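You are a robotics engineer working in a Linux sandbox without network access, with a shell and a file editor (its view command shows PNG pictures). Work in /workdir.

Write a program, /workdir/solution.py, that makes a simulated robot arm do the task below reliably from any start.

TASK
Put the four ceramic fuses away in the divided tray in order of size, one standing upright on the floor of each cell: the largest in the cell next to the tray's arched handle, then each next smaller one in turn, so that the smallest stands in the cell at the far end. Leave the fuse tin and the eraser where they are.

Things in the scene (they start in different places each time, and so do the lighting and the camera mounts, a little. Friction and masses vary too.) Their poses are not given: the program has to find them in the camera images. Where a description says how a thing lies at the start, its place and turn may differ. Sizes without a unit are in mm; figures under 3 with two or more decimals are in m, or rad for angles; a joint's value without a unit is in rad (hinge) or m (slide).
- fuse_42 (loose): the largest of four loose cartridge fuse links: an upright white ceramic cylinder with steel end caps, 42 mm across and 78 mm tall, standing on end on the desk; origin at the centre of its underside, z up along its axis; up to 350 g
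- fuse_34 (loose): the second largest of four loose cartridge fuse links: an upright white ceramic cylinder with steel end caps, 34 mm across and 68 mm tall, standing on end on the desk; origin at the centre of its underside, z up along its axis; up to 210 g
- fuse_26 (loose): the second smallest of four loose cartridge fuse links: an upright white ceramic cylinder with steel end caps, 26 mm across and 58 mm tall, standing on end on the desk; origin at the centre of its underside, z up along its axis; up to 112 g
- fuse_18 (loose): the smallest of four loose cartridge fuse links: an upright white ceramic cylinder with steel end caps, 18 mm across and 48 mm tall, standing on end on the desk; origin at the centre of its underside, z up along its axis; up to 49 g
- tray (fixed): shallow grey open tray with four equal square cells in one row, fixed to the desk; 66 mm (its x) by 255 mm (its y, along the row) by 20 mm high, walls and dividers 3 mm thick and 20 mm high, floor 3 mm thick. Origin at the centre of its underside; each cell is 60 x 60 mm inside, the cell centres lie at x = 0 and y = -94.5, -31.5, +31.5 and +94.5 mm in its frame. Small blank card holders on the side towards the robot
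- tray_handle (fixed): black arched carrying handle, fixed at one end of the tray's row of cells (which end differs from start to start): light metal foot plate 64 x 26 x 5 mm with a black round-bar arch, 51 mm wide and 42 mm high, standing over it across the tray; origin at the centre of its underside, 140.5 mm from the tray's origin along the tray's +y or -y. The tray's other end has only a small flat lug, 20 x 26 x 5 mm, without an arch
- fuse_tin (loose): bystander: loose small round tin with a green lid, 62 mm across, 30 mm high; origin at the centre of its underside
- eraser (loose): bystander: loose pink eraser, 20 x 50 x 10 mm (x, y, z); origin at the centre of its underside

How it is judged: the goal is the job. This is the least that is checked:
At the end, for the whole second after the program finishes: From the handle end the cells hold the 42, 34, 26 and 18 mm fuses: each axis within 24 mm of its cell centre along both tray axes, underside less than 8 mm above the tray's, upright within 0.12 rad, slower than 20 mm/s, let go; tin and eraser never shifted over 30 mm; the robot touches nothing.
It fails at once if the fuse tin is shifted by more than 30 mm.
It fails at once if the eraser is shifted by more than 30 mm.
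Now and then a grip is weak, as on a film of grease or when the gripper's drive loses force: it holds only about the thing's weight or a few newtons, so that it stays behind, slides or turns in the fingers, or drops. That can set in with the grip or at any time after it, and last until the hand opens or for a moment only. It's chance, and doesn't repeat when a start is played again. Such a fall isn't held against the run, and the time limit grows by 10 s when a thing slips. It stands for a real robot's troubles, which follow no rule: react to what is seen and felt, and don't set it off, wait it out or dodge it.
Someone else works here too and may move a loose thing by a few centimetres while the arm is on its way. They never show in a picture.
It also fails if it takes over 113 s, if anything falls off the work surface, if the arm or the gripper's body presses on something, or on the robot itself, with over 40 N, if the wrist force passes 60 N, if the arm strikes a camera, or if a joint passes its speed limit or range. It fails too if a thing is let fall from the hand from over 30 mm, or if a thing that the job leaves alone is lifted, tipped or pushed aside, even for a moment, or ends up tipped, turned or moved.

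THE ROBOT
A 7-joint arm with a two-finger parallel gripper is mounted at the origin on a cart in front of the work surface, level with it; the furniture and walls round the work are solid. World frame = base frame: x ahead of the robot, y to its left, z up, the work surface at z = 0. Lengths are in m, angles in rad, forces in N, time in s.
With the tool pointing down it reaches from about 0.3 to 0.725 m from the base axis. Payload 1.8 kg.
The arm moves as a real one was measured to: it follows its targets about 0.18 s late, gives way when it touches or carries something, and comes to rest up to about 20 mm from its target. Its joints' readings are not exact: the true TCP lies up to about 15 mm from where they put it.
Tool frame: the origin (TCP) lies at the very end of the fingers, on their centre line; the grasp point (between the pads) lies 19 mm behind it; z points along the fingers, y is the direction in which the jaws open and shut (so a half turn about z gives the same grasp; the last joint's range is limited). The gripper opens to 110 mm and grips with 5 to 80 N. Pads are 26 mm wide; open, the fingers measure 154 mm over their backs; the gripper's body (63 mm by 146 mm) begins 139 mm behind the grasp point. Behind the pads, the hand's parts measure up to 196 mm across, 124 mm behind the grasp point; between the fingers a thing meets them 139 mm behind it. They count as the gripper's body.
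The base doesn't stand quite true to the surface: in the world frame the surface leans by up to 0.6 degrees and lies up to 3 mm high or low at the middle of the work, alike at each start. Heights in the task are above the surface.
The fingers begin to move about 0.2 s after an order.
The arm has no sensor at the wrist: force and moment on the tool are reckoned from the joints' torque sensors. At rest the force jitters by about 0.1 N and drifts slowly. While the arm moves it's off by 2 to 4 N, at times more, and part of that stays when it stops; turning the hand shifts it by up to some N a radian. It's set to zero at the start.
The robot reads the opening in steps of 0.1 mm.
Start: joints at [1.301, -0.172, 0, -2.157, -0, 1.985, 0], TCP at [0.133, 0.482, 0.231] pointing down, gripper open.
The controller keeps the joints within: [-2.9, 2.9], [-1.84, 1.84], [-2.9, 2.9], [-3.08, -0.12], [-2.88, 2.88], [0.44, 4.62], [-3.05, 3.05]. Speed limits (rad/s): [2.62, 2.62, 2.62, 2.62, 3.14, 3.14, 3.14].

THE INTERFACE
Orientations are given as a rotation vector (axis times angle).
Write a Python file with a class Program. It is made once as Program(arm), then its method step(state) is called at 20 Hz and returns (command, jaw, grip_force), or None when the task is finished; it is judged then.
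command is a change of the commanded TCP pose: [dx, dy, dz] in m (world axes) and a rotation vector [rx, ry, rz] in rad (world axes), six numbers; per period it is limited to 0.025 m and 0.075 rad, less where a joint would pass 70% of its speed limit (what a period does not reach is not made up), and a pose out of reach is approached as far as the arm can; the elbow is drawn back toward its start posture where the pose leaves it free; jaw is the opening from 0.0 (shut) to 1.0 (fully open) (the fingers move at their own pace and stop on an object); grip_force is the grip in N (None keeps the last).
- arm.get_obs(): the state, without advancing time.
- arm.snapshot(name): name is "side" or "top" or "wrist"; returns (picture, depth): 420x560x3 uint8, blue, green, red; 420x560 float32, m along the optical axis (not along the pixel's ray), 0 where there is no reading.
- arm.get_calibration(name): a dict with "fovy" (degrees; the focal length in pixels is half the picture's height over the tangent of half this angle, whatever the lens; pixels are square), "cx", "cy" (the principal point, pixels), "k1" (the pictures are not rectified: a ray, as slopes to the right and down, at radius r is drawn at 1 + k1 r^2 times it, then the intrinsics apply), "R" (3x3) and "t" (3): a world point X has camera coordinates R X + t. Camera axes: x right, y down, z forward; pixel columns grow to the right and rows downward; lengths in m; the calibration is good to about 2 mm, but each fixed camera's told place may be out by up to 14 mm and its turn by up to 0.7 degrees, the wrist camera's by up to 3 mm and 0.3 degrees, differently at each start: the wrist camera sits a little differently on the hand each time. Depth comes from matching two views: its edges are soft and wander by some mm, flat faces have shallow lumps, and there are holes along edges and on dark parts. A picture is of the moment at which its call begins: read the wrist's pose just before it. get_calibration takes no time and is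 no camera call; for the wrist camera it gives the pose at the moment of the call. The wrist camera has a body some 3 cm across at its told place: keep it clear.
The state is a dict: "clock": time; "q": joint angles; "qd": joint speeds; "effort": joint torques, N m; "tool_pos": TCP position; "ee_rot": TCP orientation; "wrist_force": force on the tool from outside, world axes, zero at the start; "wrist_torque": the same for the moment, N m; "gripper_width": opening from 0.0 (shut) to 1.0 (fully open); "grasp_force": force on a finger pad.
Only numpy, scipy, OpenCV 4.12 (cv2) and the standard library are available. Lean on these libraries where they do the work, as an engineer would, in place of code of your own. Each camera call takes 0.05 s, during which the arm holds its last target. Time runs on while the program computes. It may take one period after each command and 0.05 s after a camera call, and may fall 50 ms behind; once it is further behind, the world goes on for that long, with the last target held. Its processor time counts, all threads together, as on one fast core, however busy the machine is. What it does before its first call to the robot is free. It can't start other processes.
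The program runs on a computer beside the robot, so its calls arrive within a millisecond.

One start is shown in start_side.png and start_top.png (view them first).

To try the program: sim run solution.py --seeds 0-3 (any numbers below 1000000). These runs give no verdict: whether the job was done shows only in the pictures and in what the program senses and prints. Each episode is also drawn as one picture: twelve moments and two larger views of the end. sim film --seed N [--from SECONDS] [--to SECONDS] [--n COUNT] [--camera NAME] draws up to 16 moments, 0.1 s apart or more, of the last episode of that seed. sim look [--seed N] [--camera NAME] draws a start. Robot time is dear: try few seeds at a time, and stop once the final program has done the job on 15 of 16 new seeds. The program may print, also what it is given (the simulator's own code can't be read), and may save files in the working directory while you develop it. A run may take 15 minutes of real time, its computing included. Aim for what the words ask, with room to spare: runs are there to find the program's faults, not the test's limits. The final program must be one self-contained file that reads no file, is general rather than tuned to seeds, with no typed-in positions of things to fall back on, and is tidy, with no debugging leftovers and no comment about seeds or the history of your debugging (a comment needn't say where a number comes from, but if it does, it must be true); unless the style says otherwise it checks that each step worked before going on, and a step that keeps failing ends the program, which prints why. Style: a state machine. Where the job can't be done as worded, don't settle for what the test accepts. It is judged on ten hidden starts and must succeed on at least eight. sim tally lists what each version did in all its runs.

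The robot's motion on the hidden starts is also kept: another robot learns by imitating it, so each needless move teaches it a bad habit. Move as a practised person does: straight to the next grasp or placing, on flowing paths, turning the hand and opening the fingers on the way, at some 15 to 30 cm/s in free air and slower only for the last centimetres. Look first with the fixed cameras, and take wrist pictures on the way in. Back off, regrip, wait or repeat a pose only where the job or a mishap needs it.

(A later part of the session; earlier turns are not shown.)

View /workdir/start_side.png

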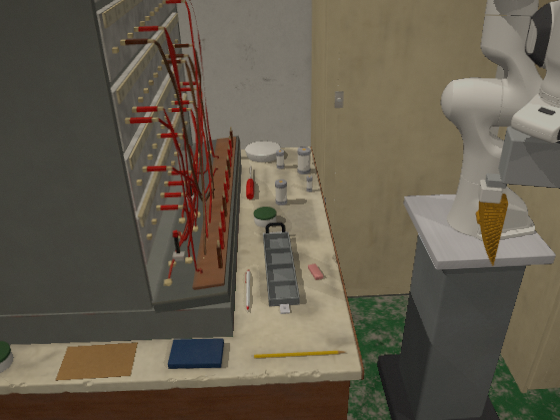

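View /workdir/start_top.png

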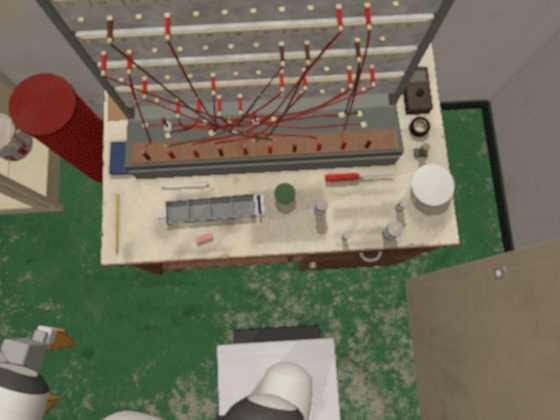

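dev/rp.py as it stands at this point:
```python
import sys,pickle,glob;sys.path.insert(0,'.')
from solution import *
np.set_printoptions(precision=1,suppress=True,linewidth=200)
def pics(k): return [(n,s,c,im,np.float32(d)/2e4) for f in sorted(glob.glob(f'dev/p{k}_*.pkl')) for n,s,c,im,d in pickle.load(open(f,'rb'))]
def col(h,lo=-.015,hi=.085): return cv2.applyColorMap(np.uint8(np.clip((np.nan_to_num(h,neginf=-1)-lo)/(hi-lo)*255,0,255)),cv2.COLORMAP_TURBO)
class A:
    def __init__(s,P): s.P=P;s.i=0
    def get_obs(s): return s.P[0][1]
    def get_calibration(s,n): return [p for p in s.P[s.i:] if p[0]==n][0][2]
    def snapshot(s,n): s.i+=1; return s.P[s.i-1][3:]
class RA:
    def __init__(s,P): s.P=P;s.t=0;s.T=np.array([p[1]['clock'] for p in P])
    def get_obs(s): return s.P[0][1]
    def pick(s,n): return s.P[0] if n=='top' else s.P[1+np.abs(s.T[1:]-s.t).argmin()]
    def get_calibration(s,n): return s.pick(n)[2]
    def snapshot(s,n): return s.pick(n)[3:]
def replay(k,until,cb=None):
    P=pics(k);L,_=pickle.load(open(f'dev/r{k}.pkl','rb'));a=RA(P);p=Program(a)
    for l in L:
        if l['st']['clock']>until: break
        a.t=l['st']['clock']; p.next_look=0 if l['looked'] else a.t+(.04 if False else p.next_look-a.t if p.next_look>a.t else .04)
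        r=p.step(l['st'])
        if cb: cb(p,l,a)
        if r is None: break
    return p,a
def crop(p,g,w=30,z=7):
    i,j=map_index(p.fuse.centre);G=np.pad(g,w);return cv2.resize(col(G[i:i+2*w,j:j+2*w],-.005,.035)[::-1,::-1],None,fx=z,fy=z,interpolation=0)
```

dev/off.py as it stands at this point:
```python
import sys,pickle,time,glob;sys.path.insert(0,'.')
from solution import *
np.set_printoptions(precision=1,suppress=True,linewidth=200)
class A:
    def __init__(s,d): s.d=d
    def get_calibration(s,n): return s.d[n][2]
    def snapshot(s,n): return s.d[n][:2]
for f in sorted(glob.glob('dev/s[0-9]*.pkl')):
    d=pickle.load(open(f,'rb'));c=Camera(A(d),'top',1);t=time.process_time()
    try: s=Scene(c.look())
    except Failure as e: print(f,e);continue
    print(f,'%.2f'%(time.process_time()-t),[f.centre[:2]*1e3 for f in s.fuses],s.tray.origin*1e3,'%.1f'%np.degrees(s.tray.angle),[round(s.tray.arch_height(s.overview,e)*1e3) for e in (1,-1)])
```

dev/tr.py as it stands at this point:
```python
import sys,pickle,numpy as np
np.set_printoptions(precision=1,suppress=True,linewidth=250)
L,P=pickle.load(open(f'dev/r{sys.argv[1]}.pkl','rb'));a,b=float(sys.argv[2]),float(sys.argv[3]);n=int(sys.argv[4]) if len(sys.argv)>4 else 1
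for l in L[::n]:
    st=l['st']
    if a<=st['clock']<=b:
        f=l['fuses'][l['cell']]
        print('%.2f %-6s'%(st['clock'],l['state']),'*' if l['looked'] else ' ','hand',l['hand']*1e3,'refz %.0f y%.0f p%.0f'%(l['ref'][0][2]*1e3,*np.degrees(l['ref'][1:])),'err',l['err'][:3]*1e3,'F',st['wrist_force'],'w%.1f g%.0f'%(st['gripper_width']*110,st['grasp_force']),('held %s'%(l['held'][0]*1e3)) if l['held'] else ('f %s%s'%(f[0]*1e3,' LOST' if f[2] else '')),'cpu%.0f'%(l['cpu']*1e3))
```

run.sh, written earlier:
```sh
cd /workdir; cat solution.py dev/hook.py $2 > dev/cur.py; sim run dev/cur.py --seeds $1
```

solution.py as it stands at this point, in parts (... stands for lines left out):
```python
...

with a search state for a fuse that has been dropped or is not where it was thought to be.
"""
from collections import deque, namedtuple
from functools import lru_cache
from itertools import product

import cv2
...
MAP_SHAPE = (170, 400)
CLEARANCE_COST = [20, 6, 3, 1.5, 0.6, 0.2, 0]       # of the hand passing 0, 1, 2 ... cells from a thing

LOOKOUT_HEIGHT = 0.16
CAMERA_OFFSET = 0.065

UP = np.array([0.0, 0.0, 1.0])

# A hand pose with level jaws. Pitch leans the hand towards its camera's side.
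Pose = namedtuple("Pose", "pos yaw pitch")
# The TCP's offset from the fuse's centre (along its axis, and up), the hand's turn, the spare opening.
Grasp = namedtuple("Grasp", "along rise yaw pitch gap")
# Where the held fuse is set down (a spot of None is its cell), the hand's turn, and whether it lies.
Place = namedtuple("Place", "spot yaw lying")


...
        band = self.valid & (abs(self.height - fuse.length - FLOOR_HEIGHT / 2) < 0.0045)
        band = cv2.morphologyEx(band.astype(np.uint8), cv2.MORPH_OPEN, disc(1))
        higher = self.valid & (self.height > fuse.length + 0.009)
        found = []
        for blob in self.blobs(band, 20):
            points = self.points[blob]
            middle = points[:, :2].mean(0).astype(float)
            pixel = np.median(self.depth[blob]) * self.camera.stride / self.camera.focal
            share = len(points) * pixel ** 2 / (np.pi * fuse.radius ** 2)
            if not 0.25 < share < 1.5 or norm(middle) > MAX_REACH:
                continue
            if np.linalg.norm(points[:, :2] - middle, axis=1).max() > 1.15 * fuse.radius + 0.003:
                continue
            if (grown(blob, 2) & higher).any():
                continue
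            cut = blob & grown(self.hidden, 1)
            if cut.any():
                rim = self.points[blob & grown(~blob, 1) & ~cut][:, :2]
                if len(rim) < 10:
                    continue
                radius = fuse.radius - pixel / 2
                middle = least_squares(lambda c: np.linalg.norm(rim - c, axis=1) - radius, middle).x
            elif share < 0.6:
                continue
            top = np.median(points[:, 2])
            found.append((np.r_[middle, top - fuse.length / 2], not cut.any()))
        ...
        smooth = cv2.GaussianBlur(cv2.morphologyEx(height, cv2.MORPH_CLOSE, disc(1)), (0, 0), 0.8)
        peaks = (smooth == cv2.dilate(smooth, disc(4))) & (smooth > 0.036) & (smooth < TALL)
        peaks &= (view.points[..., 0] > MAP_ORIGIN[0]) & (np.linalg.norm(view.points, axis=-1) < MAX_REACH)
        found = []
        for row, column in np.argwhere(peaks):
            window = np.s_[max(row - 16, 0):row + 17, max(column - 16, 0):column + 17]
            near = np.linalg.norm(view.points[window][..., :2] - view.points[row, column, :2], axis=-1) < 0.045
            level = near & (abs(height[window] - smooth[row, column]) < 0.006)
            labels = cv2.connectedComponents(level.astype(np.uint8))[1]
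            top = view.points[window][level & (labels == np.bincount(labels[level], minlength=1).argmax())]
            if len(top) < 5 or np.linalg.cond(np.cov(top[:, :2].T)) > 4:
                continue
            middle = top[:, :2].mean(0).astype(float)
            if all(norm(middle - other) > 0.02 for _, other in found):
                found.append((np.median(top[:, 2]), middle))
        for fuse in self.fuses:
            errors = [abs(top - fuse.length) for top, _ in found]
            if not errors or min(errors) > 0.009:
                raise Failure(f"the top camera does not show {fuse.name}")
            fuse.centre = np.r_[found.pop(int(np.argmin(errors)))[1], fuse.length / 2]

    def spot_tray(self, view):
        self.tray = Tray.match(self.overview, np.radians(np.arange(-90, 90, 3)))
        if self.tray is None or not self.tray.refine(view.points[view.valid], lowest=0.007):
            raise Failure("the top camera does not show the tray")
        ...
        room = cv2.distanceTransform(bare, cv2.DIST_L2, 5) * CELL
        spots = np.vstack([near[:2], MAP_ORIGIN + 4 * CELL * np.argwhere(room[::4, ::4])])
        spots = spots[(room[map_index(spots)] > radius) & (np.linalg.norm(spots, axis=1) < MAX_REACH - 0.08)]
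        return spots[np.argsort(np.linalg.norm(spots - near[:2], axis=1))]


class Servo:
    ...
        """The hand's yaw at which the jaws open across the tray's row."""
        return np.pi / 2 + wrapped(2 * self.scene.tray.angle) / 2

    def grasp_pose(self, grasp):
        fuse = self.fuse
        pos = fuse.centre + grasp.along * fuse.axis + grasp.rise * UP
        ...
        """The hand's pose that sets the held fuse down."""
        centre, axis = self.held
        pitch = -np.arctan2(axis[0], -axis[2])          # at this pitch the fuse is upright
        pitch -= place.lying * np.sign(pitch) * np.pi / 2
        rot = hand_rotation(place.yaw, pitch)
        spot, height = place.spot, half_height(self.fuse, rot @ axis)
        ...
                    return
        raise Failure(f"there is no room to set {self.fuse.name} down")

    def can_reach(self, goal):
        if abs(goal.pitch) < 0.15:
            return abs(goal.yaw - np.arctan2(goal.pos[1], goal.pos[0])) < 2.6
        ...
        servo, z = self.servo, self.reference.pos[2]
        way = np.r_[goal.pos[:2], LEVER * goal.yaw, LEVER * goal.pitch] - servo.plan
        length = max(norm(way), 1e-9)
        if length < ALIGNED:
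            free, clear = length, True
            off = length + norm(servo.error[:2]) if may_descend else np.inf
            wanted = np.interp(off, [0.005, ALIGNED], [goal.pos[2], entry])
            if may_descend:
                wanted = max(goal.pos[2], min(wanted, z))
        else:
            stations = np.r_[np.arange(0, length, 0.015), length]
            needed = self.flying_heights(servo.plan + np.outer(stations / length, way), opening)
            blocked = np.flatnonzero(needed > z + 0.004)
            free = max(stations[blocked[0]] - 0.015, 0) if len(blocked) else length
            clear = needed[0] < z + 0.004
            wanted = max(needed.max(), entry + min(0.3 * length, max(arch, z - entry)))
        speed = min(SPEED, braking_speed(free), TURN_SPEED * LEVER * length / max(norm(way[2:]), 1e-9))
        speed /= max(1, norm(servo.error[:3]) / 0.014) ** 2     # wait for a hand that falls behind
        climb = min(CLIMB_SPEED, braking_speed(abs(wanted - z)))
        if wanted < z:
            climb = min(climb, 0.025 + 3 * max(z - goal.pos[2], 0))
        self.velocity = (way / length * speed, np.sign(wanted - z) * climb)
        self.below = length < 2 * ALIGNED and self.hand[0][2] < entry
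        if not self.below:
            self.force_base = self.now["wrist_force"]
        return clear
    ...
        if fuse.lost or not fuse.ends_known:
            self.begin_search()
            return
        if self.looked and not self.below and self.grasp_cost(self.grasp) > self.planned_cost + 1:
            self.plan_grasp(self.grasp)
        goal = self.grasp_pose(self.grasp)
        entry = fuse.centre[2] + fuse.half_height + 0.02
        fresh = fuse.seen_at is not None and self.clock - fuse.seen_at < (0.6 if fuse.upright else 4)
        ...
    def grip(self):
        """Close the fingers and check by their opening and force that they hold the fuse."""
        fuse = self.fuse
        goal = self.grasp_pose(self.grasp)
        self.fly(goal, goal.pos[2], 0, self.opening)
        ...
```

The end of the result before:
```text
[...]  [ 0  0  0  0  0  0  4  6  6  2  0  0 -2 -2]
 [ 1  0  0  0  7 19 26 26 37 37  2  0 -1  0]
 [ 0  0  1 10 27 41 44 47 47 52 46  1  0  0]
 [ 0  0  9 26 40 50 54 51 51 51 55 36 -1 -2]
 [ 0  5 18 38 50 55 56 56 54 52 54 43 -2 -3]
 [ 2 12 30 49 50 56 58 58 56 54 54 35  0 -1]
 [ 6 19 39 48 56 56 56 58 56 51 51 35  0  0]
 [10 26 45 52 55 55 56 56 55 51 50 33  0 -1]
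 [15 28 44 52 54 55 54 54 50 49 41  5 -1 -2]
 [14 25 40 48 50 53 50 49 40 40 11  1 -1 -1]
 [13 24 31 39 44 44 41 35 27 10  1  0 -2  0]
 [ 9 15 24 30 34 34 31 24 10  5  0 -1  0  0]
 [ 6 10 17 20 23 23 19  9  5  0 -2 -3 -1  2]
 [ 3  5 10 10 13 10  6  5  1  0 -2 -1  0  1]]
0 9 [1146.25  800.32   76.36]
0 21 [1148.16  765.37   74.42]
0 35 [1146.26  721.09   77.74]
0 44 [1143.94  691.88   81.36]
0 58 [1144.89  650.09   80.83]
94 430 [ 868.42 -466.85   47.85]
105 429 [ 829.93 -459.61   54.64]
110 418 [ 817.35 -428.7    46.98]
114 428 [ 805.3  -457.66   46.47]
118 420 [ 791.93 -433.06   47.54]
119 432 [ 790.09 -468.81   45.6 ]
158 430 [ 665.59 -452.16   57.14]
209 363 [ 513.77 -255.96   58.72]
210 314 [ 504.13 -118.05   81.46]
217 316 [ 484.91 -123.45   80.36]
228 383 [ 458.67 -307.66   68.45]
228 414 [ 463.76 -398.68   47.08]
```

```bash
cd /workdir; python3 - <<'E'
exec(open('dev/ed.py').read())
between("        if length < ALIGNED:\n","        speed /= max(1",'''        if length < ALIGNED:
            free, clear = length, True
            off = length + norm(servo.error[:2]) if may_descend else np.inf
            wanted = np.interp(off, [0.005, ALIGNED], [goal.pos[2], entry])
            if may_descend:
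                wanted = max(goal.pos[2], min(wanted, z))
        else:
            stations = np.r_[np.arange(0, length, 0.015), length]
            path = servo.plan + np.outer(stations / length, way)
            radii = np.linalg.norm(path[:, :2], axis=1)
            least = np.minimum(radii[0] + 0.3 * stations, radii[-1] + 0.3 * (length - stations))
            path[:, :2] *= np.maximum(np.minimum(least, SWING_RADIUS) / radii, 1)[:, None]
            needed = self.flying_heights(path, opening)
            blocked = np.flatnonzero(needed > z + 0.004)
            free = max(stations[blocked[0]] - 0.015, 0) if len(blocked) else length
            clear = needed[0] < z + 0.004
            wanted = max(needed.max(), entry + min(0.3 * length, max(arch, z - entry)))
            way = path[min(6, len(path) - 1)] - servo.plan
        way /= max(norm(way), 1e-9)
        speed = min(SPEED, braking_speed(free), TURN_SPEED * LEVER / max(norm(way[2:]), 1e-9))
''')
rep("(way / length * speed,","(way * speed,")
rep("LOOKOUT_HEIGHT = 0.16","SWING_RADIUS = 0.47                 # paths bow round the base, or the elbow would swing over\nLOOKOUT_HEIGHT = 0.16")
between("        found = []\n        for row, column in np.argwhere(peaks)","    def spot_tray",'''        found = []
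        for row, column in np.argwhere(peaks):
            window = np.s_[max(row - 16, 0):row + 17, max(column - 16, 0):column + 17]
            points, peak = view.points[window], smooth[row, column]
            away = np.linalg.norm(points[..., :2] - view.points[row, column, :2], axis=-1)
            top = points[(away < 0.6 * peak) & (abs(height[window] - peak) < 0.006)]
            if len(top) < 5:
                continue
            middle = np.median(top[:, :2], axis=0).astype(float)
            away = np.linalg.norm(points[..., :2] - middle, axis=-1)
            around = height[window][(away > 0.4 * peak) & (away < 0.4 * peak + 0.01)]
            if (around > peak - 0.01).mean() < 0.2 and all(norm(middle - other) > 0.02 for _, other in found):
                found.append((np.median(top[:, 2]), middle))
        for fuse in self.fuses:
            errors = [abs(top + 0.0015 - fuse.length) for top, _ in found]
            if errors and min(errors) < 0.007:
                fuse.centre = np.r_[found.pop(int(np.argmin(errors)))[1], fuse.length / 2]
            else:
                fuse.lost = True

''')
rep('''Place = namedtuple("Place", "spot yaw lying")''','''Place = namedtuple("Place", "spot yaw tipped")''')
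rep("# Where the held fuse is set down (a spot of None is its cell), the hand's turn, and whether it lies.","# Where the held fuse is set down (None is its cell), the hand's yaw, its quarter turns from upright.")
rep("place.lying *","place.tipped *")
rep("from collections import deque, namedtuple\n","from collections import deque, namedtuple\nfrom copy import copy\n")
between("    def grasp_pose(","    def can_reach(",'''    def grasp_pose(self, fuse, grasp):
        pos = fuse.centre + grasp.along * fuse.axis + grasp.rise * UP
        pos = pos - self.jaw_centre * hand_rotation(grasp.yaw, grasp.pitch)[:, 1]
        return Pose(pos, grasp.yaw, grasp.pitch)

    def grasp_cost(self, fuse, grasp):
        return self.scene.clearance_cost(self.grasp_pose(fuse, grasp), 2 * fuse.radius + grasp.gap, self.fuse)

    def standing_grasps(self, fuse):
        """Grasps from above, with a cost for awkwardness; a leaning hand can tip an upturned fuse."""
        along = (max(0.024, fuse.length - 0.042) - fuse.length / 2) * fuse.axis[2]
        turns = [(yaw, 0.6 * abs(yaw - self.across)) for yaw in self.across + np.radians(np.arange(-150, 46, 7.5))]
        if norm(self.reference.pos[:2] - fuse.centre[:2]) < ALIGNED:
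            turns.append((self.reference.yaw, -1))
        leans = [(0, 0)] if fuse.upright else [(np.pi / 4, 0), (-np.pi / 4, 0), (0, ONLY_MOVES)]
        for (yaw, askew), (pitch, idle), (gap, narrow) in product(turns, leans, ((0.036, 0), (0.022, 0.7))):
            yield Grasp(along if pitch == 0 else -0.1 * fuse.length, 0, yaw, pitch, gap), askew + idle + narrow

    def lying_grasps(self, fuse):
        """Grasps with the hand leaning towards the fuse's top; enough lean lets it be stood up."""
        bearing = np.arctan2(fuse.centre[1], fuse.centre[0])
        heading = np.arctan2(fuse.axis[1], fuse.axis[0])
        depths, gaps = ((0.012, 0), (0.005, 1)), ((0.03, 0), (0.02, 0.5), (0.012, 1.5))
        for side, lean in product((1, -1), np.radians([45, 35, 55, 20, 0])):
            yaw = bearing + wrapped(heading - bearing + (side < 0) * np.pi)
            off_axis = np.pi / 2 - np.arcsin(fuse.axis[2]) - lean
            if off_axis < MAX_LEAN:
                awkward, shares = 0.5 * abs(lean - off_axis), ((0.2, 0), (0.32, 0.5), (0.1, 1))
            else:
                awkward, shares = ONLY_MOVES + lean, ((0, 0), (0.25, 0.5), (-0.25, 0.5))
            for (share, off_centre), (depth, shallow), (gap, narrow) in product(shares, depths, gaps):
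                along = share * fuse.length
                lowest = 0.002 + 0.013 * np.sin(lean) - (fuse.centre + along * fuse.axis)[2]
                rise = max(-depth * np.cos(lean), lowest)
                grasp = Grasp(along + rise * np.tan(lean), rise, yaw, side * lean, gap)
                yield grasp, awkward + off_centre + shallow + narrow

    def grasps(self, fuse):
        return self.standing_grasps(fuse) if fuse.standing else self.lying_grasps(fuse)

    def plan_grasp(self, current=None):
        """Take the cheapest grasp within reach; the current one is kept unless clearly beaten."""
        fuse, yaw = self.fuse, (current or self.reference).yaw
        options = [(awkward + self.grasp_cost(fuse, grasp) + 0.4 * abs(grasp.yaw - yaw), awkward, grasp)
                   for grasp, awkward in self.grasps(fuse)]
        if current:
            options.append((self.awkward + self.grasp_cost(fuse, current) - 1, self.awkward, current))
        out_of_reach = set()
        for cost, awkward, grasp in sorted(options):
            if np.isfinite(cost) and (grasp.yaw, grasp.pitch) not in out_of_reach:
                if grasp is current or self.can_reach(self.grasp_pose(fuse, grasp)):
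                    self.grasp, self.awkward, self.planned_cost = grasp, awkward, self.grasp_cost(fuse, grasp)
                    return
                out_of_reach.add((grasp.yaw, grasp.pitch))
        raise Failure(f"there is no room to grasp {fuse.name}")

    def place_pose(self, place):
        """The hand's pose that sets the held fuse down."""
        centre, axis = self.held
        pitch = -np.arctan2(axis[0], -axis[2])          # at this pitch the fuse is upright
        pitch -= place.tipped * np.copysign(np.pi / 2, pitch)
        rot = hand_rotation(place.yaw, pitch)
        spot, height = place.spot, half_height(self.fuse, rot @ axis)
        if spot is None:
            spot, height = self.scene.tray.cell(self.fuse.cell), height + FLOOR_HEIGHT
        return Pose(np.r_[spot, height] - rot @ (centre + [0, self.jaw_centre, 0]), place.yaw, pitch)

    def spots(self, soonest):
        """The fuse's cell if it can be stood there as it is held, then bare desk to regrip it on."""
        fuse, scene = self.fuse, self.scene
        off_axis = np.arccos(-self.held[1][2])
        cell = scene.tray.cell(fuse.cell)
        stop = self.servo.plan[:2] + 0.17 * self.servo.plan_speed[:2]
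        taken = any(other is not fuse and norm(other.centre[:2] - cell) < 0.045 for other in scene.fuses)
        if off_axis < MAX_LEAN + 0.05 and not taken and not (soonest and norm(cell - stop) > 0.1):
            yield None, 0
        if soonest and fuse.upright and norm(stop - fuse.centre[:2]) < 0.03:
            yield fuse.centre[:2], 0
        for tipped in range(3):
            if abs(off_axis - tipped * np.pi / 2) < MAX_LEAN + 0.05:
                radius = 0.012 + (fuse.length / 2 if tipped == 1 else fuse.radius)
                for spot in scene.free_spots(fuse, radius, stop)[:20]:
                    yield spot, tipped

    def plan_place(self, soonest=False):
        start, opening = self.reference, 2 * self.fuse.radius + 0.018
        for spot, tipped in self.spots(soonest):
            options = []
            for yaw in np.r_[start.yaw, self.across + np.radians(np.arange(-195, 46, 15))]:
                pose = self.place_pose(Place(spot, yaw, tipped))
                cost = self.scene.clearance_cost(pose, opening, self.fuse) + 0.4 * abs(yaw - start.yaw)
                if spot is None:
                    cost += 0.6 * abs(yaw - self.across)
                elif tipped == 1:       # along the desk, where the hand has room to lean
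                    cost += 2 * abs(np.sin(yaw - self.across))
                options.append((cost, yaw, pose))
            for cost, yaw, pose in sorted(options, key=lambda option: option[0])[:5]:
                if cost < 10 and self.can_reach(pose) and (soonest or not tipped or self.can_tip_from(pose)):
                    self.place = Place(spot, yaw, tipped)
                    return
        raise Failure(f"there is no room to set {self.fuse.name} down")

    def can_tip_from(self, pose):
        """Whether the held fuse, set down with this pose, could then be taken with a leaning hand."""
        rot = hand_rotation(pose.yaw, pose.pitch)
        fuse = copy(self.fuse)
        fuse.centre, fuse.axis = pose.pos + rot @ self.held[0], rot @ self.held[1]
        return any(awkward < 0.3 and self.grasp_cost(fuse, grasp) < 2 and self.can_reach(self.grasp_pose(fuse, grasp))
                   for grasp, awkward in self.grasps(fuse))

''')
s=s.replace("self.grasp_pose(self.grasp)","self.grasp_pose(self.fuse, self.grasp)").replace("self.grasp_cost(self.grasp)","self.grasp_cost(fuse, self.grasp)")
rep("""        return spots[np.argsort(np.linalg.norm(spots - near[:2], axis=1))]
""","""        chosen = []
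        while len(spots):
            chosen.append(spots[np.linalg.norm(spots - near[:2], axis=1).argmin()])
            spots = spots[np.linalg.norm(spots - chosen[-1], axis=1) > 0.035]
        return chosen
""")
rep("UP = np.array","MAX_LEAN = np.radians(56)\nONLY_MOVES = 8                      # cost of a grasp that cannot turn a fallen fuse towards upright\n\nUP = np.array")
save()
E
cat >> dev/off.py <<'E'
import rp
P=[(n,s,c,im,np.float32(d)/2e4) for n,s,c,im,d in pickle.load(open('dev/top12.pkl','rb'))]
for P in [P]+[rp.pics(k)[:2] for k in (1,2,3)]:
    s=Scene(Camera(rp.RA(P),'top',1).look());print([f.centre[:2]*1e3 for f in s.fuses])
E
python3 dev/off.py; rm dev/r[0-9]*.pkl dev/p[0-9]*.pkl; bash dev/run.sh 12-15 dev/drop.py
```

```text
dev/s0.pkl 0.19 [array([ 507.7, -172.9]), array([458.5, -57.3]), array([ 510.8, -294.9]), array([ 468.6, -327.3])] [515.6 191.9] 171.4 [33, 7]
dev/s1.pkl 0.17 [array([ 498.8, -318.8]), array([506.2, -66.6]), array([ 516.2, -387.2]), array([ 513.7, -263.5])] [492.1 188.3] 173.2 [35, 0]
dev/s2.pkl 0.19 [array([ 492.5, -398.9]), array([ 518.5, -312.6]), array([ 494.6, -215.1]), array([ 492.3, -122.2])] [465.3 155.3] 181.7 [30, 0]
dev/s3.pkl 0.17 [array([ 494.9, -108.2]), array([ 468.7, -198.2]), array([ 490.9, -367.3]), array([ 461.6, -277.3])] [471.9 253.5] 188.1 [33, 0]
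dev/s4.pkl 0.18 [array([ 481.2, -235.2]), array([ 507.7, -396.3]), array([ 460.8, -325.8]), array([470.5, -88.4])] [521.8 234. ] -4.8 [34, 0]
dev/s5.pkl 0.21 [array([ 516.4, -112.5]), array([ 486.4, -296.1]), array([ 425. , -324.5]), array([ 509.5, -207.2])] [471.2 246.1] 171.7 [34, 0]
dev/s6.pkl 0.17 [array([559.8, -95.4]), array([ 427. , -275.9]), array([ 542. , -361.6]), array([ 424.7, -214. ])] [448.8 123.7] -2.8 [32, 0]
dev/s7.pkl 0.23 [array([ 506.6, -206.4]), array([ 464.7, -295. ]), array([ 484.5, -121.4]), array([ 492.8, -389.6])] [488.1 231.7] 176.0 [35, 8]
[array([ 491.1, -120.9]), array([ 464.4, -310.7]), array([ 512.6, -255. ]), array([ 463.9, -398.9])]
[array([ 432.3, -385.6]), array([ 458.7, -313.7]), array([ 514.7, -222.7]), array([559.9, -58.6])]
[array([ 438.5, -200.6]), array([ 541.7, -220.8]), array([456.1, -99.3]), array([ 559.6, -358.6])]
[array([ 495.6, -268. ]), array([475.1, -92.1]), array([ 496.3, -172.2]), array([ 460.6, -443.7])]
seed 12: stopped at 45.79 s: the arm or the gripper's body pressed on something with over 40 N (arm wrist1 on desk_c0) (45.79 s, 0.09 s of it while the program computed)
  peaks (forces smoothed over 0.04 s; joint_speed as a share of its limit): {'wrist_N': 19.15, 'joint_speed': 0.54}
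  printed:
    inject {'cell': 3, 'frac': 0.05, 't': None}
    0.0 reach 42   | 3.8 grip 42  yaw 83 pitch 0 gap 36 cost 0.0 | 7.2 release 42 slid 0.3  |
    7.5 reach 34   | 10.6 grip 34  yaw 84 pitch 0 gap 36 cost 0.0 | 14.7 release 34 slid 0.3  |
    15.1 reach 26   | 18.1 grip 26  yaw 84 pitch 0 gap 36 cost 0.0 | 22.1 release 26 slid 0.3  |
    22.4 reach 18   | 26.4 grip 18  yaw 85 pitch 0 gap 36 cost 0.0 | The grip on the 18 mm fuse is failing; setting it down.
    Dropped the 18 mm fuse.
    28.0 release 18 slid 26.2  |
    28.3 search 18   | 28.8 find_top 18   | 29.6 reach 18   | 31.2 grip 18  yaw 56 pitch 0 gap 30 cost 0.0 | 33.1 release 18 slid 0.0  |
    33.5 reach 18   | 36.4 grip 18  yaw 84 pitch 45 gap 30 cost 0.0 | 
seed 13: ran (38.34 s, 0.24 s of it while the program computed)
  peaks (forces smoothed over 0.04 s; joint_speed as a share of its limit): {'wrist_N': 7.94, 'joint_speed': 0.35}; upsets: ['fuse_42 was moved 32 mm at 2.7 s']
  printed:
    inject {'cell': 3, 'frac': 0.6, 't': None}
    0.0 reach 42   | 4.4 grip 42  yaw 71 pitch 0 gap 36 cost 0.0 | 8.1 release 42 slid 0.2  |
    8.4 reach 34   | 11.0 grip 34  yaw 86 pitch 0 gap 36 cost 0.0 | 15.0 release 34 slid 0.4  |
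    15.3 reach 26   | 17.6 grip 26  yaw 86 pitch 0 gap 36 cost 0.0 | 20.9 release 26 slid 0.2  |
    21.2 reach 18   | 25.5 grip 18  yaw 93 pitch 0 gap 22 cost 0.2 | The grip on the 18 mm fuse is failing; setting it down.
    Dropped the 18 mm fuse.
    28.2 release 18 slid 3.4  |
    28.7 search 18   | 29.0 reach 18   | 31.5 grip 18  yaw -3 pitch 0 gap 36 cost 6.0 | 35.5 release 18 slid 0.7  |
    35.9 inspect 18   | All four fuses stand in their cells.
    36.9 end 18   | final [array([-1.7, -1. ,  3. ]), array([-2.4, -0.7,  2.9]), array([-1.2, -0.8,  3. ]), array([-1. , -2. ,  2.9])]
    log 1
seed 14: ran (38.75 s, 0.45 s of it while the program computed)
  peaks (forces smoothed over 0.04 s; joint_speed as a share of its limit): {'wrist_N': 8.79, 'joint_speed': 0.36}
  printed:
    inject {'cell': 3, 'frac': 0.63, 't': None}
    0.0 reach 42   | 4.9 grip 42  yaw 96 pitch 0 gap 36 cost 0.0 | 9.5 release 42 slid 0.2  |
    9.9 reach 34   | 13.3 grip 34  yaw 96 pitch 0 gap 36 cost 0.0 | 17.3 release 34 slid 0.4  |
    17.6 reach 26   | 20.4 grip 26  yaw 96 pitch 0 gap 36 cost 0.0 | 23.6 release 26 slid 0.2  |
    23.9 reach 18   | 26.4 grip 18  yaw 21 pitch 0 gap 36 cost 0.0 | The grip on the 18 mm fuse is failing; setting it down.
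    The fingers slid off the 18 mm fuse; gripping again.
    27.1 release 18 slid 0.1  |
    27.5 reach 18   | 28.0 grip 18  yaw 21 pitch 0 gap 36 cost 0.0 | The grip on the 18 mm fuse is failing; setting it down.
    Dropped the 18 mm fuse.
    30.4 release 18 slid 26.2  |
    30.9 search 18   | Stopped: cannot find the 18 mm fuse.
    final [array([3.6, 3. , 3. ]), array([2.4, 1.4, 3. ]), array([2.4, 1.2, 2.9]), array([-2.5, -9.6,  0. ])]
    log 0
seed 15: ran (29.94 s, 0.64 s of it while the program computed)
  peaks (forces smoothed over 0.04 s; joint_speed as a share of its limit): {'wrist_N': 6.53, 'joint_speed': 0.34}
  printed:
    inject {'cell': 2, 'frac': 0.66, 't': None}
    0.3 reach 42   | 5.4 grip 42  yaw 81 pitch 0 gap 36 cost 0.0 | 10.1 release 42 slid 0.4  |
    10.4 reach 34   | 13.4 grip 34  yaw 82 pitch 0 gap 36 cost 0.0 | 16.8 release 34 slid 0.2  |
    17.1 reach 26   | 20.4 grip 26  yaw 52 pitch 0 gap 36 cost 0.0 | The grip on the 26 mm fuse is failing; setting it down.
    Dropped the 26 mm fuse.
    23.0 release 26 slid 28.9  |
    23.3 search 26   | 23.4 find_top 26   | Stopped: cannot see which end of the 26 mm fuse is its top.
    final [array([-3.7,  2.2,  2.8]), array([-4.1,  3.8,  2.7]), array([-15.9, -57.4,  -6.6]), array([  23. , -310.5,   -0.1])]
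    log 2
seed 12 drawn, picture: /workdir/pics/film_30_12.png
seed 13 drawn, picture: /workdir/pics/film_30_13.png
seed 14 drawn, picture: /workdir/pics/film_30_14.png
seed 15 drawn, picture: /workdir/pics/film_30_15.png
4 run
```

View /workdir/pics/film_30_12.png

View /workdir/pics/film_30_14.png

View /workdir/pics/film_30_15.png

```bash
cd /workdir; python3 dev/tr.py 2 0 10.5 3| cut -c1-170; python3 - <<'E'
import pickle,numpy as np
np.set_printoptions(precision=2,suppress=True)
for k in range(3):
    L,_=pickle.load(open(f'dev/r{k}.pkl','rb'));q=np.array([l['st']['q'] for l in L]);print(q.min(0),q.max(0))
E
```

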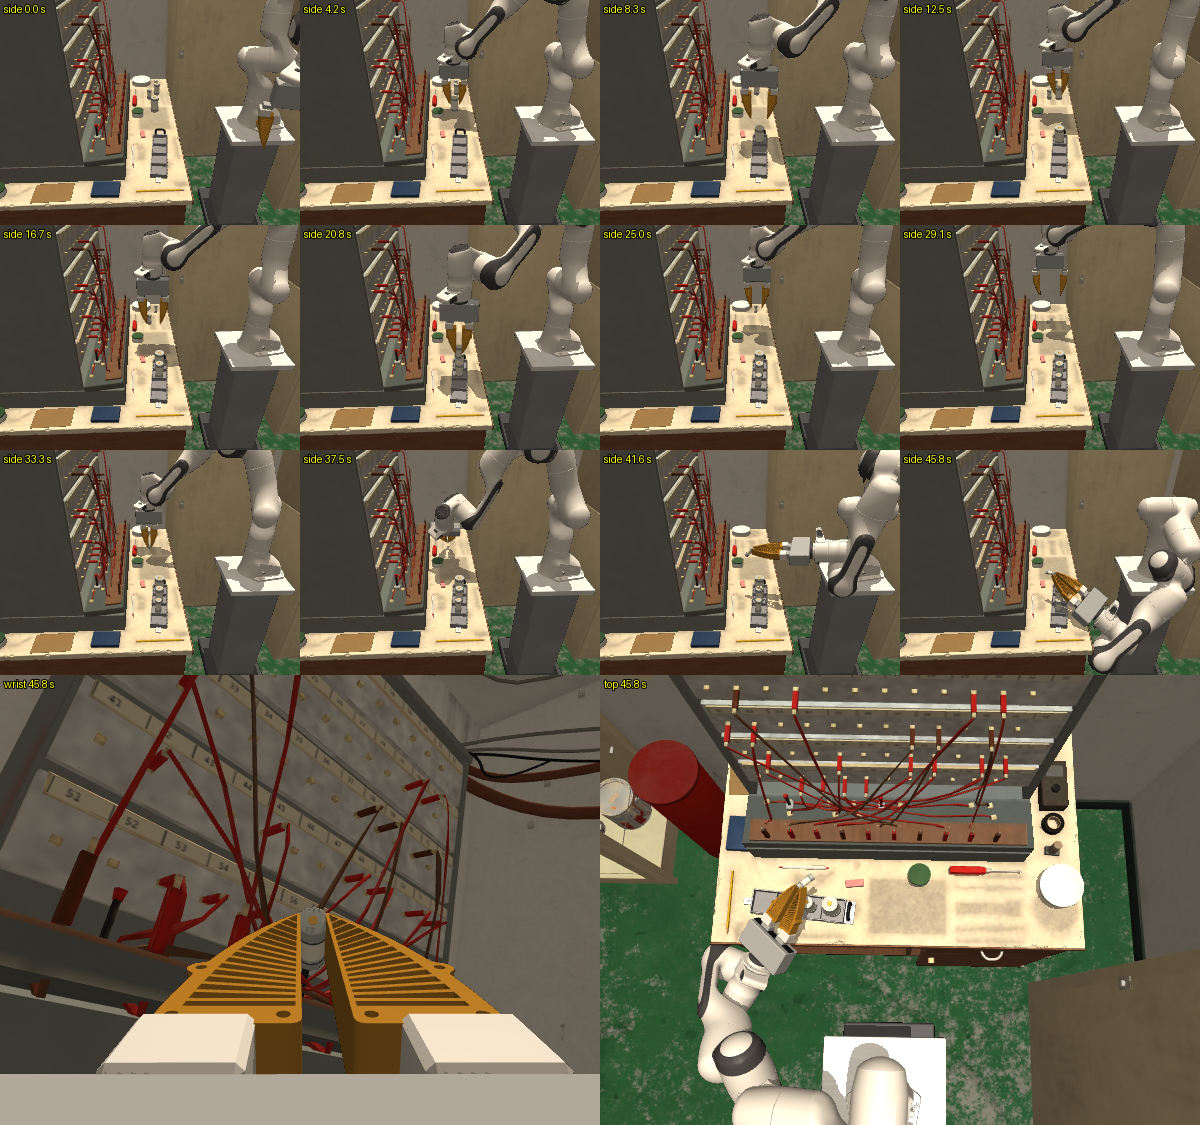

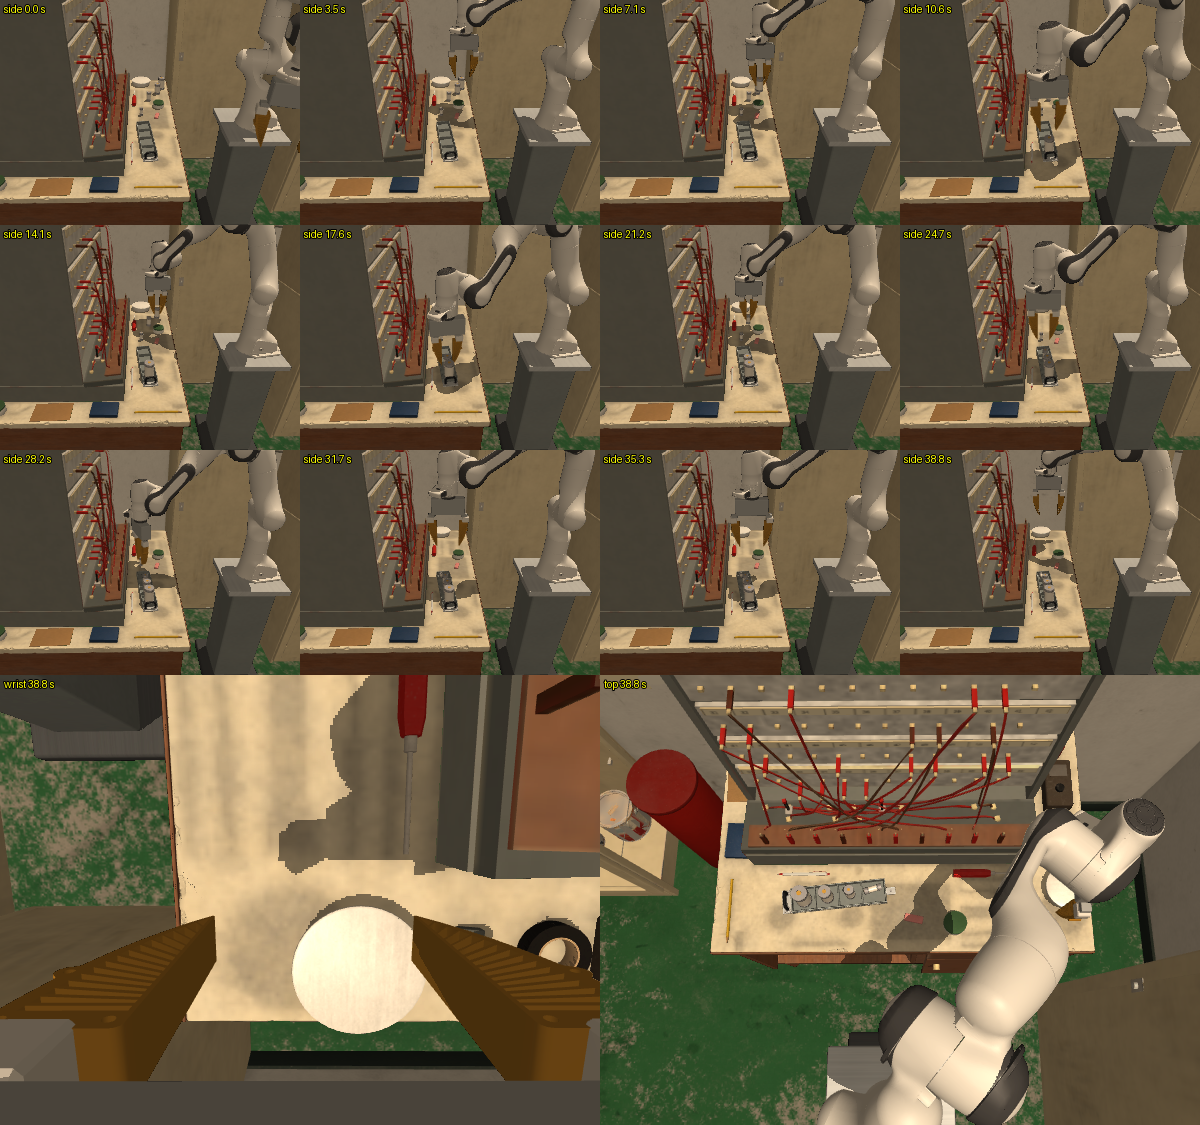

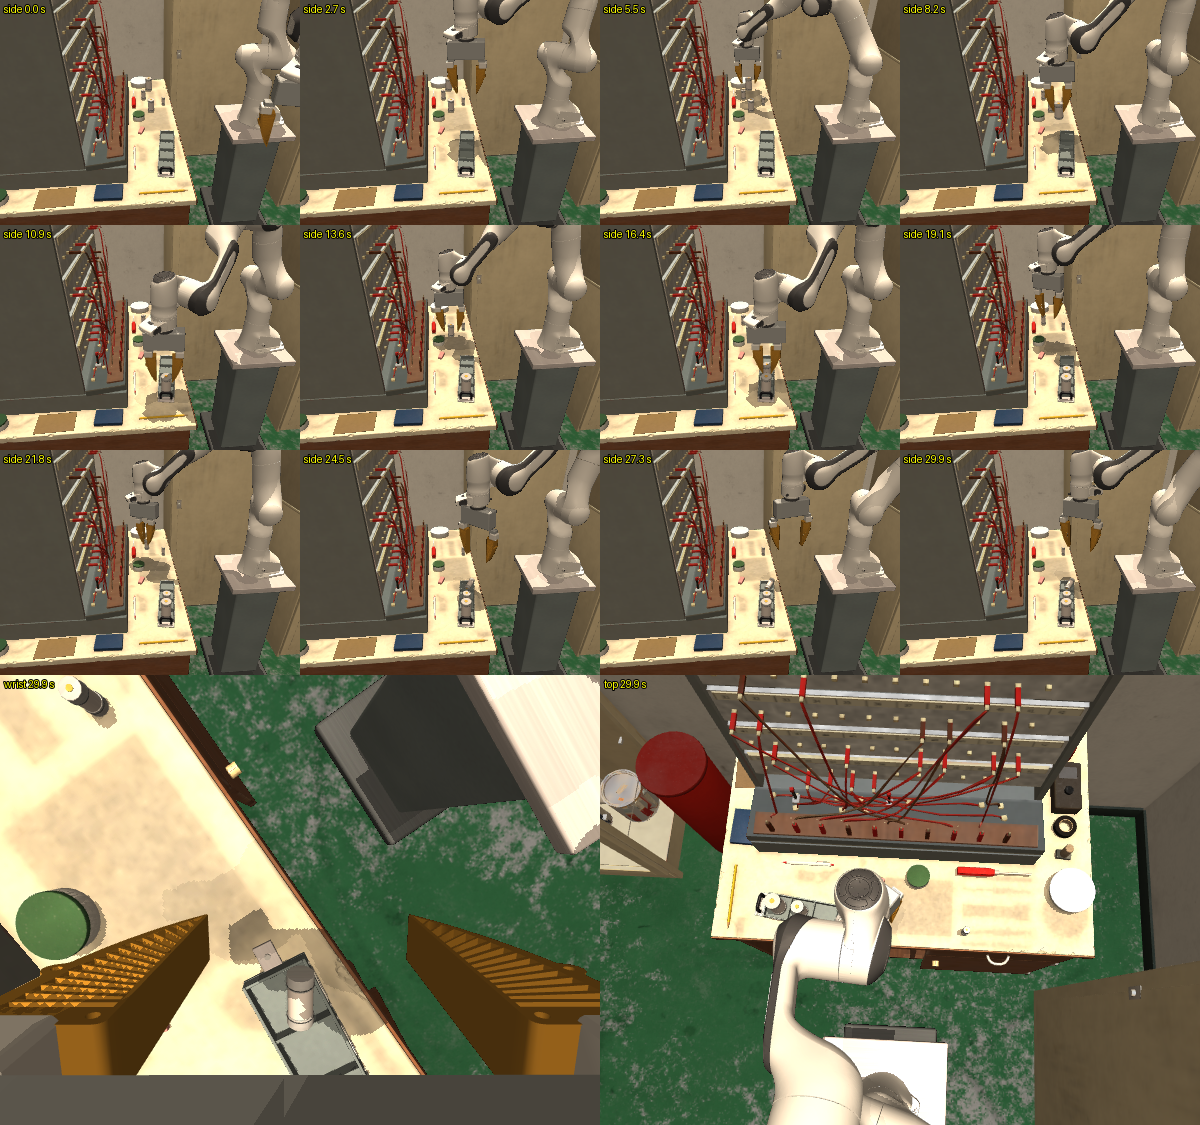

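```text
0.28 reach    hand [133.1 481.3 228.9] refz 229 y75 p0 err [0. 0. 0.] F [ 0.1  0.1 -0.3] w110.0 g0 f [ 505.9 -385.2   39. ] cpu384
0.68 reach    hand [133.1 481.3 228.9] refz 229 y75 p0 err [0. 0. 0.] F [ 0.1 -0.  -0.3] w110.0 g0 f [ 505.9 -385.2   39. ] cpu5
0.83 reach    hand [136.3 478.3 227.2] refz 229 y75 p0 err [ 3.1 -2.9  1.7] F [-3.1  1.4 -0.2] w110.0 g0 f [ 505.9 -385.2   39. ] cpu4
0.98 reach    hand [158.5 462.3 224.4] refz 229 y76 p0 err [ 5.7 -6.7  4.5] F [-3.4  2.2 -1.2] w110.0 g0 f [ 505.9 -385.2   39. ] cpu3
1.18 reach    hand [215.  428.1 220.1] refz 222 y76 p0 err [-4.7 -4.1  1.4] F [0.7 0.4 1.9] w110.0 g0 f [ 505.9 -385.2   39. ] cpu6
1.38 reach    hand [261.7 394.3 222. ] refz 220 y76 p0 err [-4.8 -2.9 -1.7] F [-1.1  1.   0.5] w110.0 g0 f [ 505.9 -385.2   39. ] cpu0
1.58 reach    hand [301.  360.1 219.8] refz 220 y77 p0 err [-0.6 -4.  -0.1] F [-2.6  0.2  2.5] w110.0 g0 f [ 505.9 -385.2   39. ] cpu3
1.78 reach    hand [342.4 319.8 218.2] refz 220 y77 p0 err [-2.5 -3.2  1.6] F [-0.9  1.5  3. ] w110.0 g0 f [ 505.9 -385.2   39. ] cpu3
1.98 reach    hand [379.4 275.  219.4] refz 220 y78 p0 err [-4.6 -2.1  0.7] F [-2.5  1.9  1.4] w110.0 g0 f [ 505.9 -385.2   39. ] cpu1
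2.18 reach    hand [408.6 227.8 220.8] refz 220 y78 p0 err [-4.2 -2.2 -0.5] F [-2.   1.6  2.9] w110.0 g0 f [ 511.1 -389.5   39. ] cpu2
2.38 reach    hand [432.4 176.8 221. ] refz 221 y78 p0 err [-4.1 -1.8 -0.3] F [-0.5  0.7  1.1] w101.0 g0 f [ 511.1 -389.5   39. ] cpu2
2.58 reach    hand [450.8 123.  220.6] refz 221 y79 p0 err [-4.8 -0.9  0.4] F [-0.7  1.2  0.4] w78.4 g0 f [ 511.1 -389.5   39. ] cpu1
2.86 reach    hand [465.4  48.8 221.2] refz 221 y79 p0 err [-5.5  0.   0.3] F [-0.1 -1.6  2.3] w78.0 g0 f [ 511.1 -389.5   39. ] cpu2
3.06 reach    hand [467.9  13.6 221.3] refz 209 y80 p0 err [-2.5 -5.8  0.2] F [-0.   0.2  2.1] w78.0 g0 f [ 511.1 -389.5   39. ] cpu0
3.26 reach    hand [468.  -39.1 214.6] refz 193 y80 p0 err [ 3.8 -6.  -2.3] F [-1.8  1.6  1.5] w78.0 g0 f [ 511.1 -389.5   39. ] cpu2
3.46 reach    hand [ 473.1 -101.4  198.2] refz 177 y80 p0 err [ 5.3  0.9 -0.4] F [-2.  -0.4  3.4] w78.0 g0 f [ 511.1 -389.5   39. ] cpu1
3.66 reach    hand [ 478.2 -151.5  179.2] refz 160 y81 p0 err [ 6.9 -4.5  2.3] F [-3.2  1.9  0.6] w78.0 g0 f [ 511.1 -389.5   39. ] cpu3
3.86 reach    hand [ 487.4 -204.3  164.8] refz 143 y81 p0 err [ 4.3 -7.3  0. ] F [-0.9  0.   1.8] w78.0 g0 f [ 511.1 -389.5   39. ] cpu3
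4.06 reach    hand [ 494.7 -262.7  149.9] refz 126 y81 p0 err [ 3.8 -4.5 -2.1] F [-2.1  0.2  1.2] w78.0 g0 f [ 511.1 -389.5   39. ] cpu3
4.26 reach    hand [ 501.2 -321.1  133.6] refz 112 y82 p0 err [ 3.8 -1.6 -2.6] F [-3.3  0.5  2.1] w78.0 g0 f [ 508.3 -399.5   38.7] cpu1
4.46 reach    hand [ 504.3 -371.2  114.7] refz 100 y82 p0 err [4.1 2.8 1.3] F [-2.9 -0.8  2.7] w78.0 g0 f [ 507.1 -399.1   38.8] cpu0
4.66 reach    hand [ 501.7 -394.9   98.2] refz 77 y82 p0 err [7.3 3.3 4.7] F [-1.5 -0.7  1.1] w78.0 g0 f [ 506.1 -399.3   38.8] cpu0
4.86 reach    hand [ 501.5 -394.2   82.6] refz 66 y82 p0 err [ 6.8 -4.2  0.5] F [0.3 1.8 1. ] w78.0 g0 f [ 505.4 -399.4   38.8] cpu0
5.06 reach    hand [ 506.2 -394.8   69.2] refz 52 y82 p0 err [ 1.4 -4.8 -0.2] F [-0.8  0.   3.2] w78.0 g0 f [ 505.8 -399.4   38.8] cpu0
5.26 reach    hand [ 508.5 -397.7   57.2] refz 40 y82 p0 err [-0.7 -2.  -1.4] F [ 0.1 -0.2  2.8] w78.0 g0 f [ 505.6 -399.3   38.8] cpu2
5.46 grip     hand [ 508.5 -400.    43.2] refz 36 y82 p0 err [-0.9  0.4 -0.2] F [-1.8 -1.   2. ] w78.0 g0 f [ 505.8 -399.1   38.8] cpu1
5.61 grip     hand [ 510.2 -399.1   37.3] refz 36 y82 p0 err [-2.4 -0.3  0.5] F [-2.3  1.2  1.9] w78.0 g0 f [ 505.8 -399.1   38.8] cpu2
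5.76 lift     hand [ 511.6 -398.3   35.4] refz 36 y82 p0 err [-3.7 -1.1  0.8] F [-5.1  2.5  8.3] w39.2 g45 held [-1.5 -0.  -3.5] cpu12
5.96 lift   * hand [ 511.7 -398.3   35.6] refz 65 y82 p0 err [-3.8 -1.1  1. ] F [-2.2  0.4  0.5] w39.2 g45 held [-0.9 -0.  -3.4] cpu62
6.21 lift     hand [ 511.6 -398.4   53.3] refz 75 y82 p0 err [-3.7 -0.9  7.6] F [-1.3  3.8 -0.9] w39.2 g45 held [-1.  -0.  -3.4] cpu1
6.41 carry  * hand [ 511.3 -400.6   74.1] refz 107 y82 p-0 err [-3.4  2.  -0.3] F [-0.   0.8 -2. ] w39.2 g45 held [-0.9 -0.  -3.4] cpu80
6.61 carry  * hand [ 507.1 -388.1   96.5] refz 117 y82 p-0 err [-0.1 15.5  0.4] F [-1.4 -2.7  0.9] w39.2 g45 held [-1.  -0.  -3.4] cpu67
6.81 carry  * hand [ 511.8 -330.7  116.8] refz 118 y82 p-0 err [-6.4  7.6 -3.5] F [-0.7  0.4  1.3] w39.2 g45 held [-0.9 -0.  -3.5] cpu59
7.01 carry  * hand [ 506.5 -267.8  118.8] refz 118 y82 p-0 err [-2.7 -4.9 -1.4] F [-0.9 -0.1  1.8] w39.2 g45 held [-1.  -0.  -3.5] cpu91
7.21 carry  * hand [ 500.9 -219.4  113.6] refz 118 y82 p-0 err [1.1 2.  4.4] F [-1.8 -2.5  0.6] w39.2 g45 held [-1.  -0.  -3.5] cpu60
7.41 carry  * hand [ 500.5 -162.7  114.4] refz 118 y82 p-0 err [-0.4  1.2  3.5] F [-1.5 -0.3 -0.6] w39.2 g45 held [-1.  -0.  -3.5] cpu80
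7.61 carry  * hand [ 499.6 -102.8  118.9] refz 118 y82 p-0 err [-1.4 -2.8 -1.3] F [-0.6  0.2  0.3] w39.2 g45 held [-1.1 -0.  -3.5] cpu51
7.81 carry  * hand [496.4 -48.3 119.1] refz 117 y82 p-0 err [-0.  -1.3 -1.8] F [-1.  -1.4  1.2] w39.2 g45 held [-1.1 -0.  -3.5] cpu71
8.01 carry  * hand [494.2   5.8 116.2] refz 117 y82 p-0 err [0.4 0.6 0.6] F [-2.1 -0.4 -1.6] w39.2 g45 held [-1.1 -0.  -3.5] cpu61
8.21 carry  * hand [491.5  61.6 115.7] refz 116 y82 p-0 err [1.2 0.7 0.7] F [-1.  -0.3  1.1] w39.2 g45 held [-1.1 -0.  -3.5] cpu117
8.41 carry  * hand [484.7 115.5 116.6] refz 111 y82 p-0 err [ 6.   2.8 -0.7] F [-2.8 -1.  -0.5] w39.2 g45 held [-1.1 -0.  -3.5] cpu56
8.61 carry  * hand [482.3 170.1 118.6] refz 97 y82 p-1 err [ 6.6  4.1 -5.1] F [-1.5 -0.2  1.9] w39.2 g45 held [-1.  -0.  -3.5] cpu50
8.81 carry  * hand [481.1 225.8 105.6] refz 83 y82 p-1 err [ 6.4  4.5 -3.6] F [-1.   0.1  1.1] w39.2 g45 held [-0.7 -0.  -3.5] cpu81
9.01 carry  * hand [479.3 273.9  83.6] refz 72 y82 p-1 err [7.1 1.9 3.8] F [-0.9 -0.6  1.4] w39.2 g45 held [-1.  -0.  -3.4] cpu74
9.21 carry  * hand [477.9 297.8  69.6] refz 59 y82 p-1 err [8.  1.4 5.7] F [-0.6 -0.6  0.3] w39.2 g45 held [-1.  -0.  -3.4] cpu51
9.41 carry  * hand [480.5 302.2  64.2] refz 50 y82 p-1 err [ 5.4  4.3 -0.3] F [-2.5 -0.5  0.9] w39.2 g45 held [-1.  -0.  -3.5] cpu46
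9.61 carry  * hand [483.2 302.6  54.9] refz 45 y82 p-1 err [ 2.7  5.4 -2.2] F [-1.6  0.5 -0.4] w39.2 g45 held [-1.  -0.  -3.5] cpu95
9.81 lower  * hand [483.3 305.8  45.5] refz 38 y82 p-1 err [2.5 2.5 0.7] F [-3.3 -0.   0.1] w39.2 g45 held [-1.  -0.  -3.5] cpu55
10.01 lower  * hand [484.1 308.3  40. ] refz 32 y82 p-1 err [1.5 0.1 0. ] F [-1.9  0.6  1.2] w39.2 g45 held [-1.  -0.  -3.5] cpu63
10.21 release * hand [485.8 308.6  38.8] refz 30 y82 p-1 err [-0.2 -0.1 -4.7] F [-3.3  2.   6.3] w39.2 g45 f [482.4 307.1  42.3] cpu94
10.41 reach  * hand [486.6 308.6  38.2] refz 30 y82 p-1 err [-0.9 -0.2 -7.6] F [-2.6  2.3  3.2] w55.9 g0 f [ 515.  -139.4   33.9] cpu54
[-0.43 -0.33 -0.85 -2.35 -0.21  1.98 -2.62] [ 1.3   0.4   0.25 -1.64  0.27  2.43  0.  ]
[-0.53 -0.3  -0.76 -2.54 -0.2   1.99 -2.27] [ 1.3   0.56  0.3  -1.68  0.13  2.53  0.19]
[-0.33 -0.81 -0.78 -2.83 -0.19  1.99 -2.27] [ 1.3   0.51  0.38 -1.8   0.28  2.45  2.08]
```

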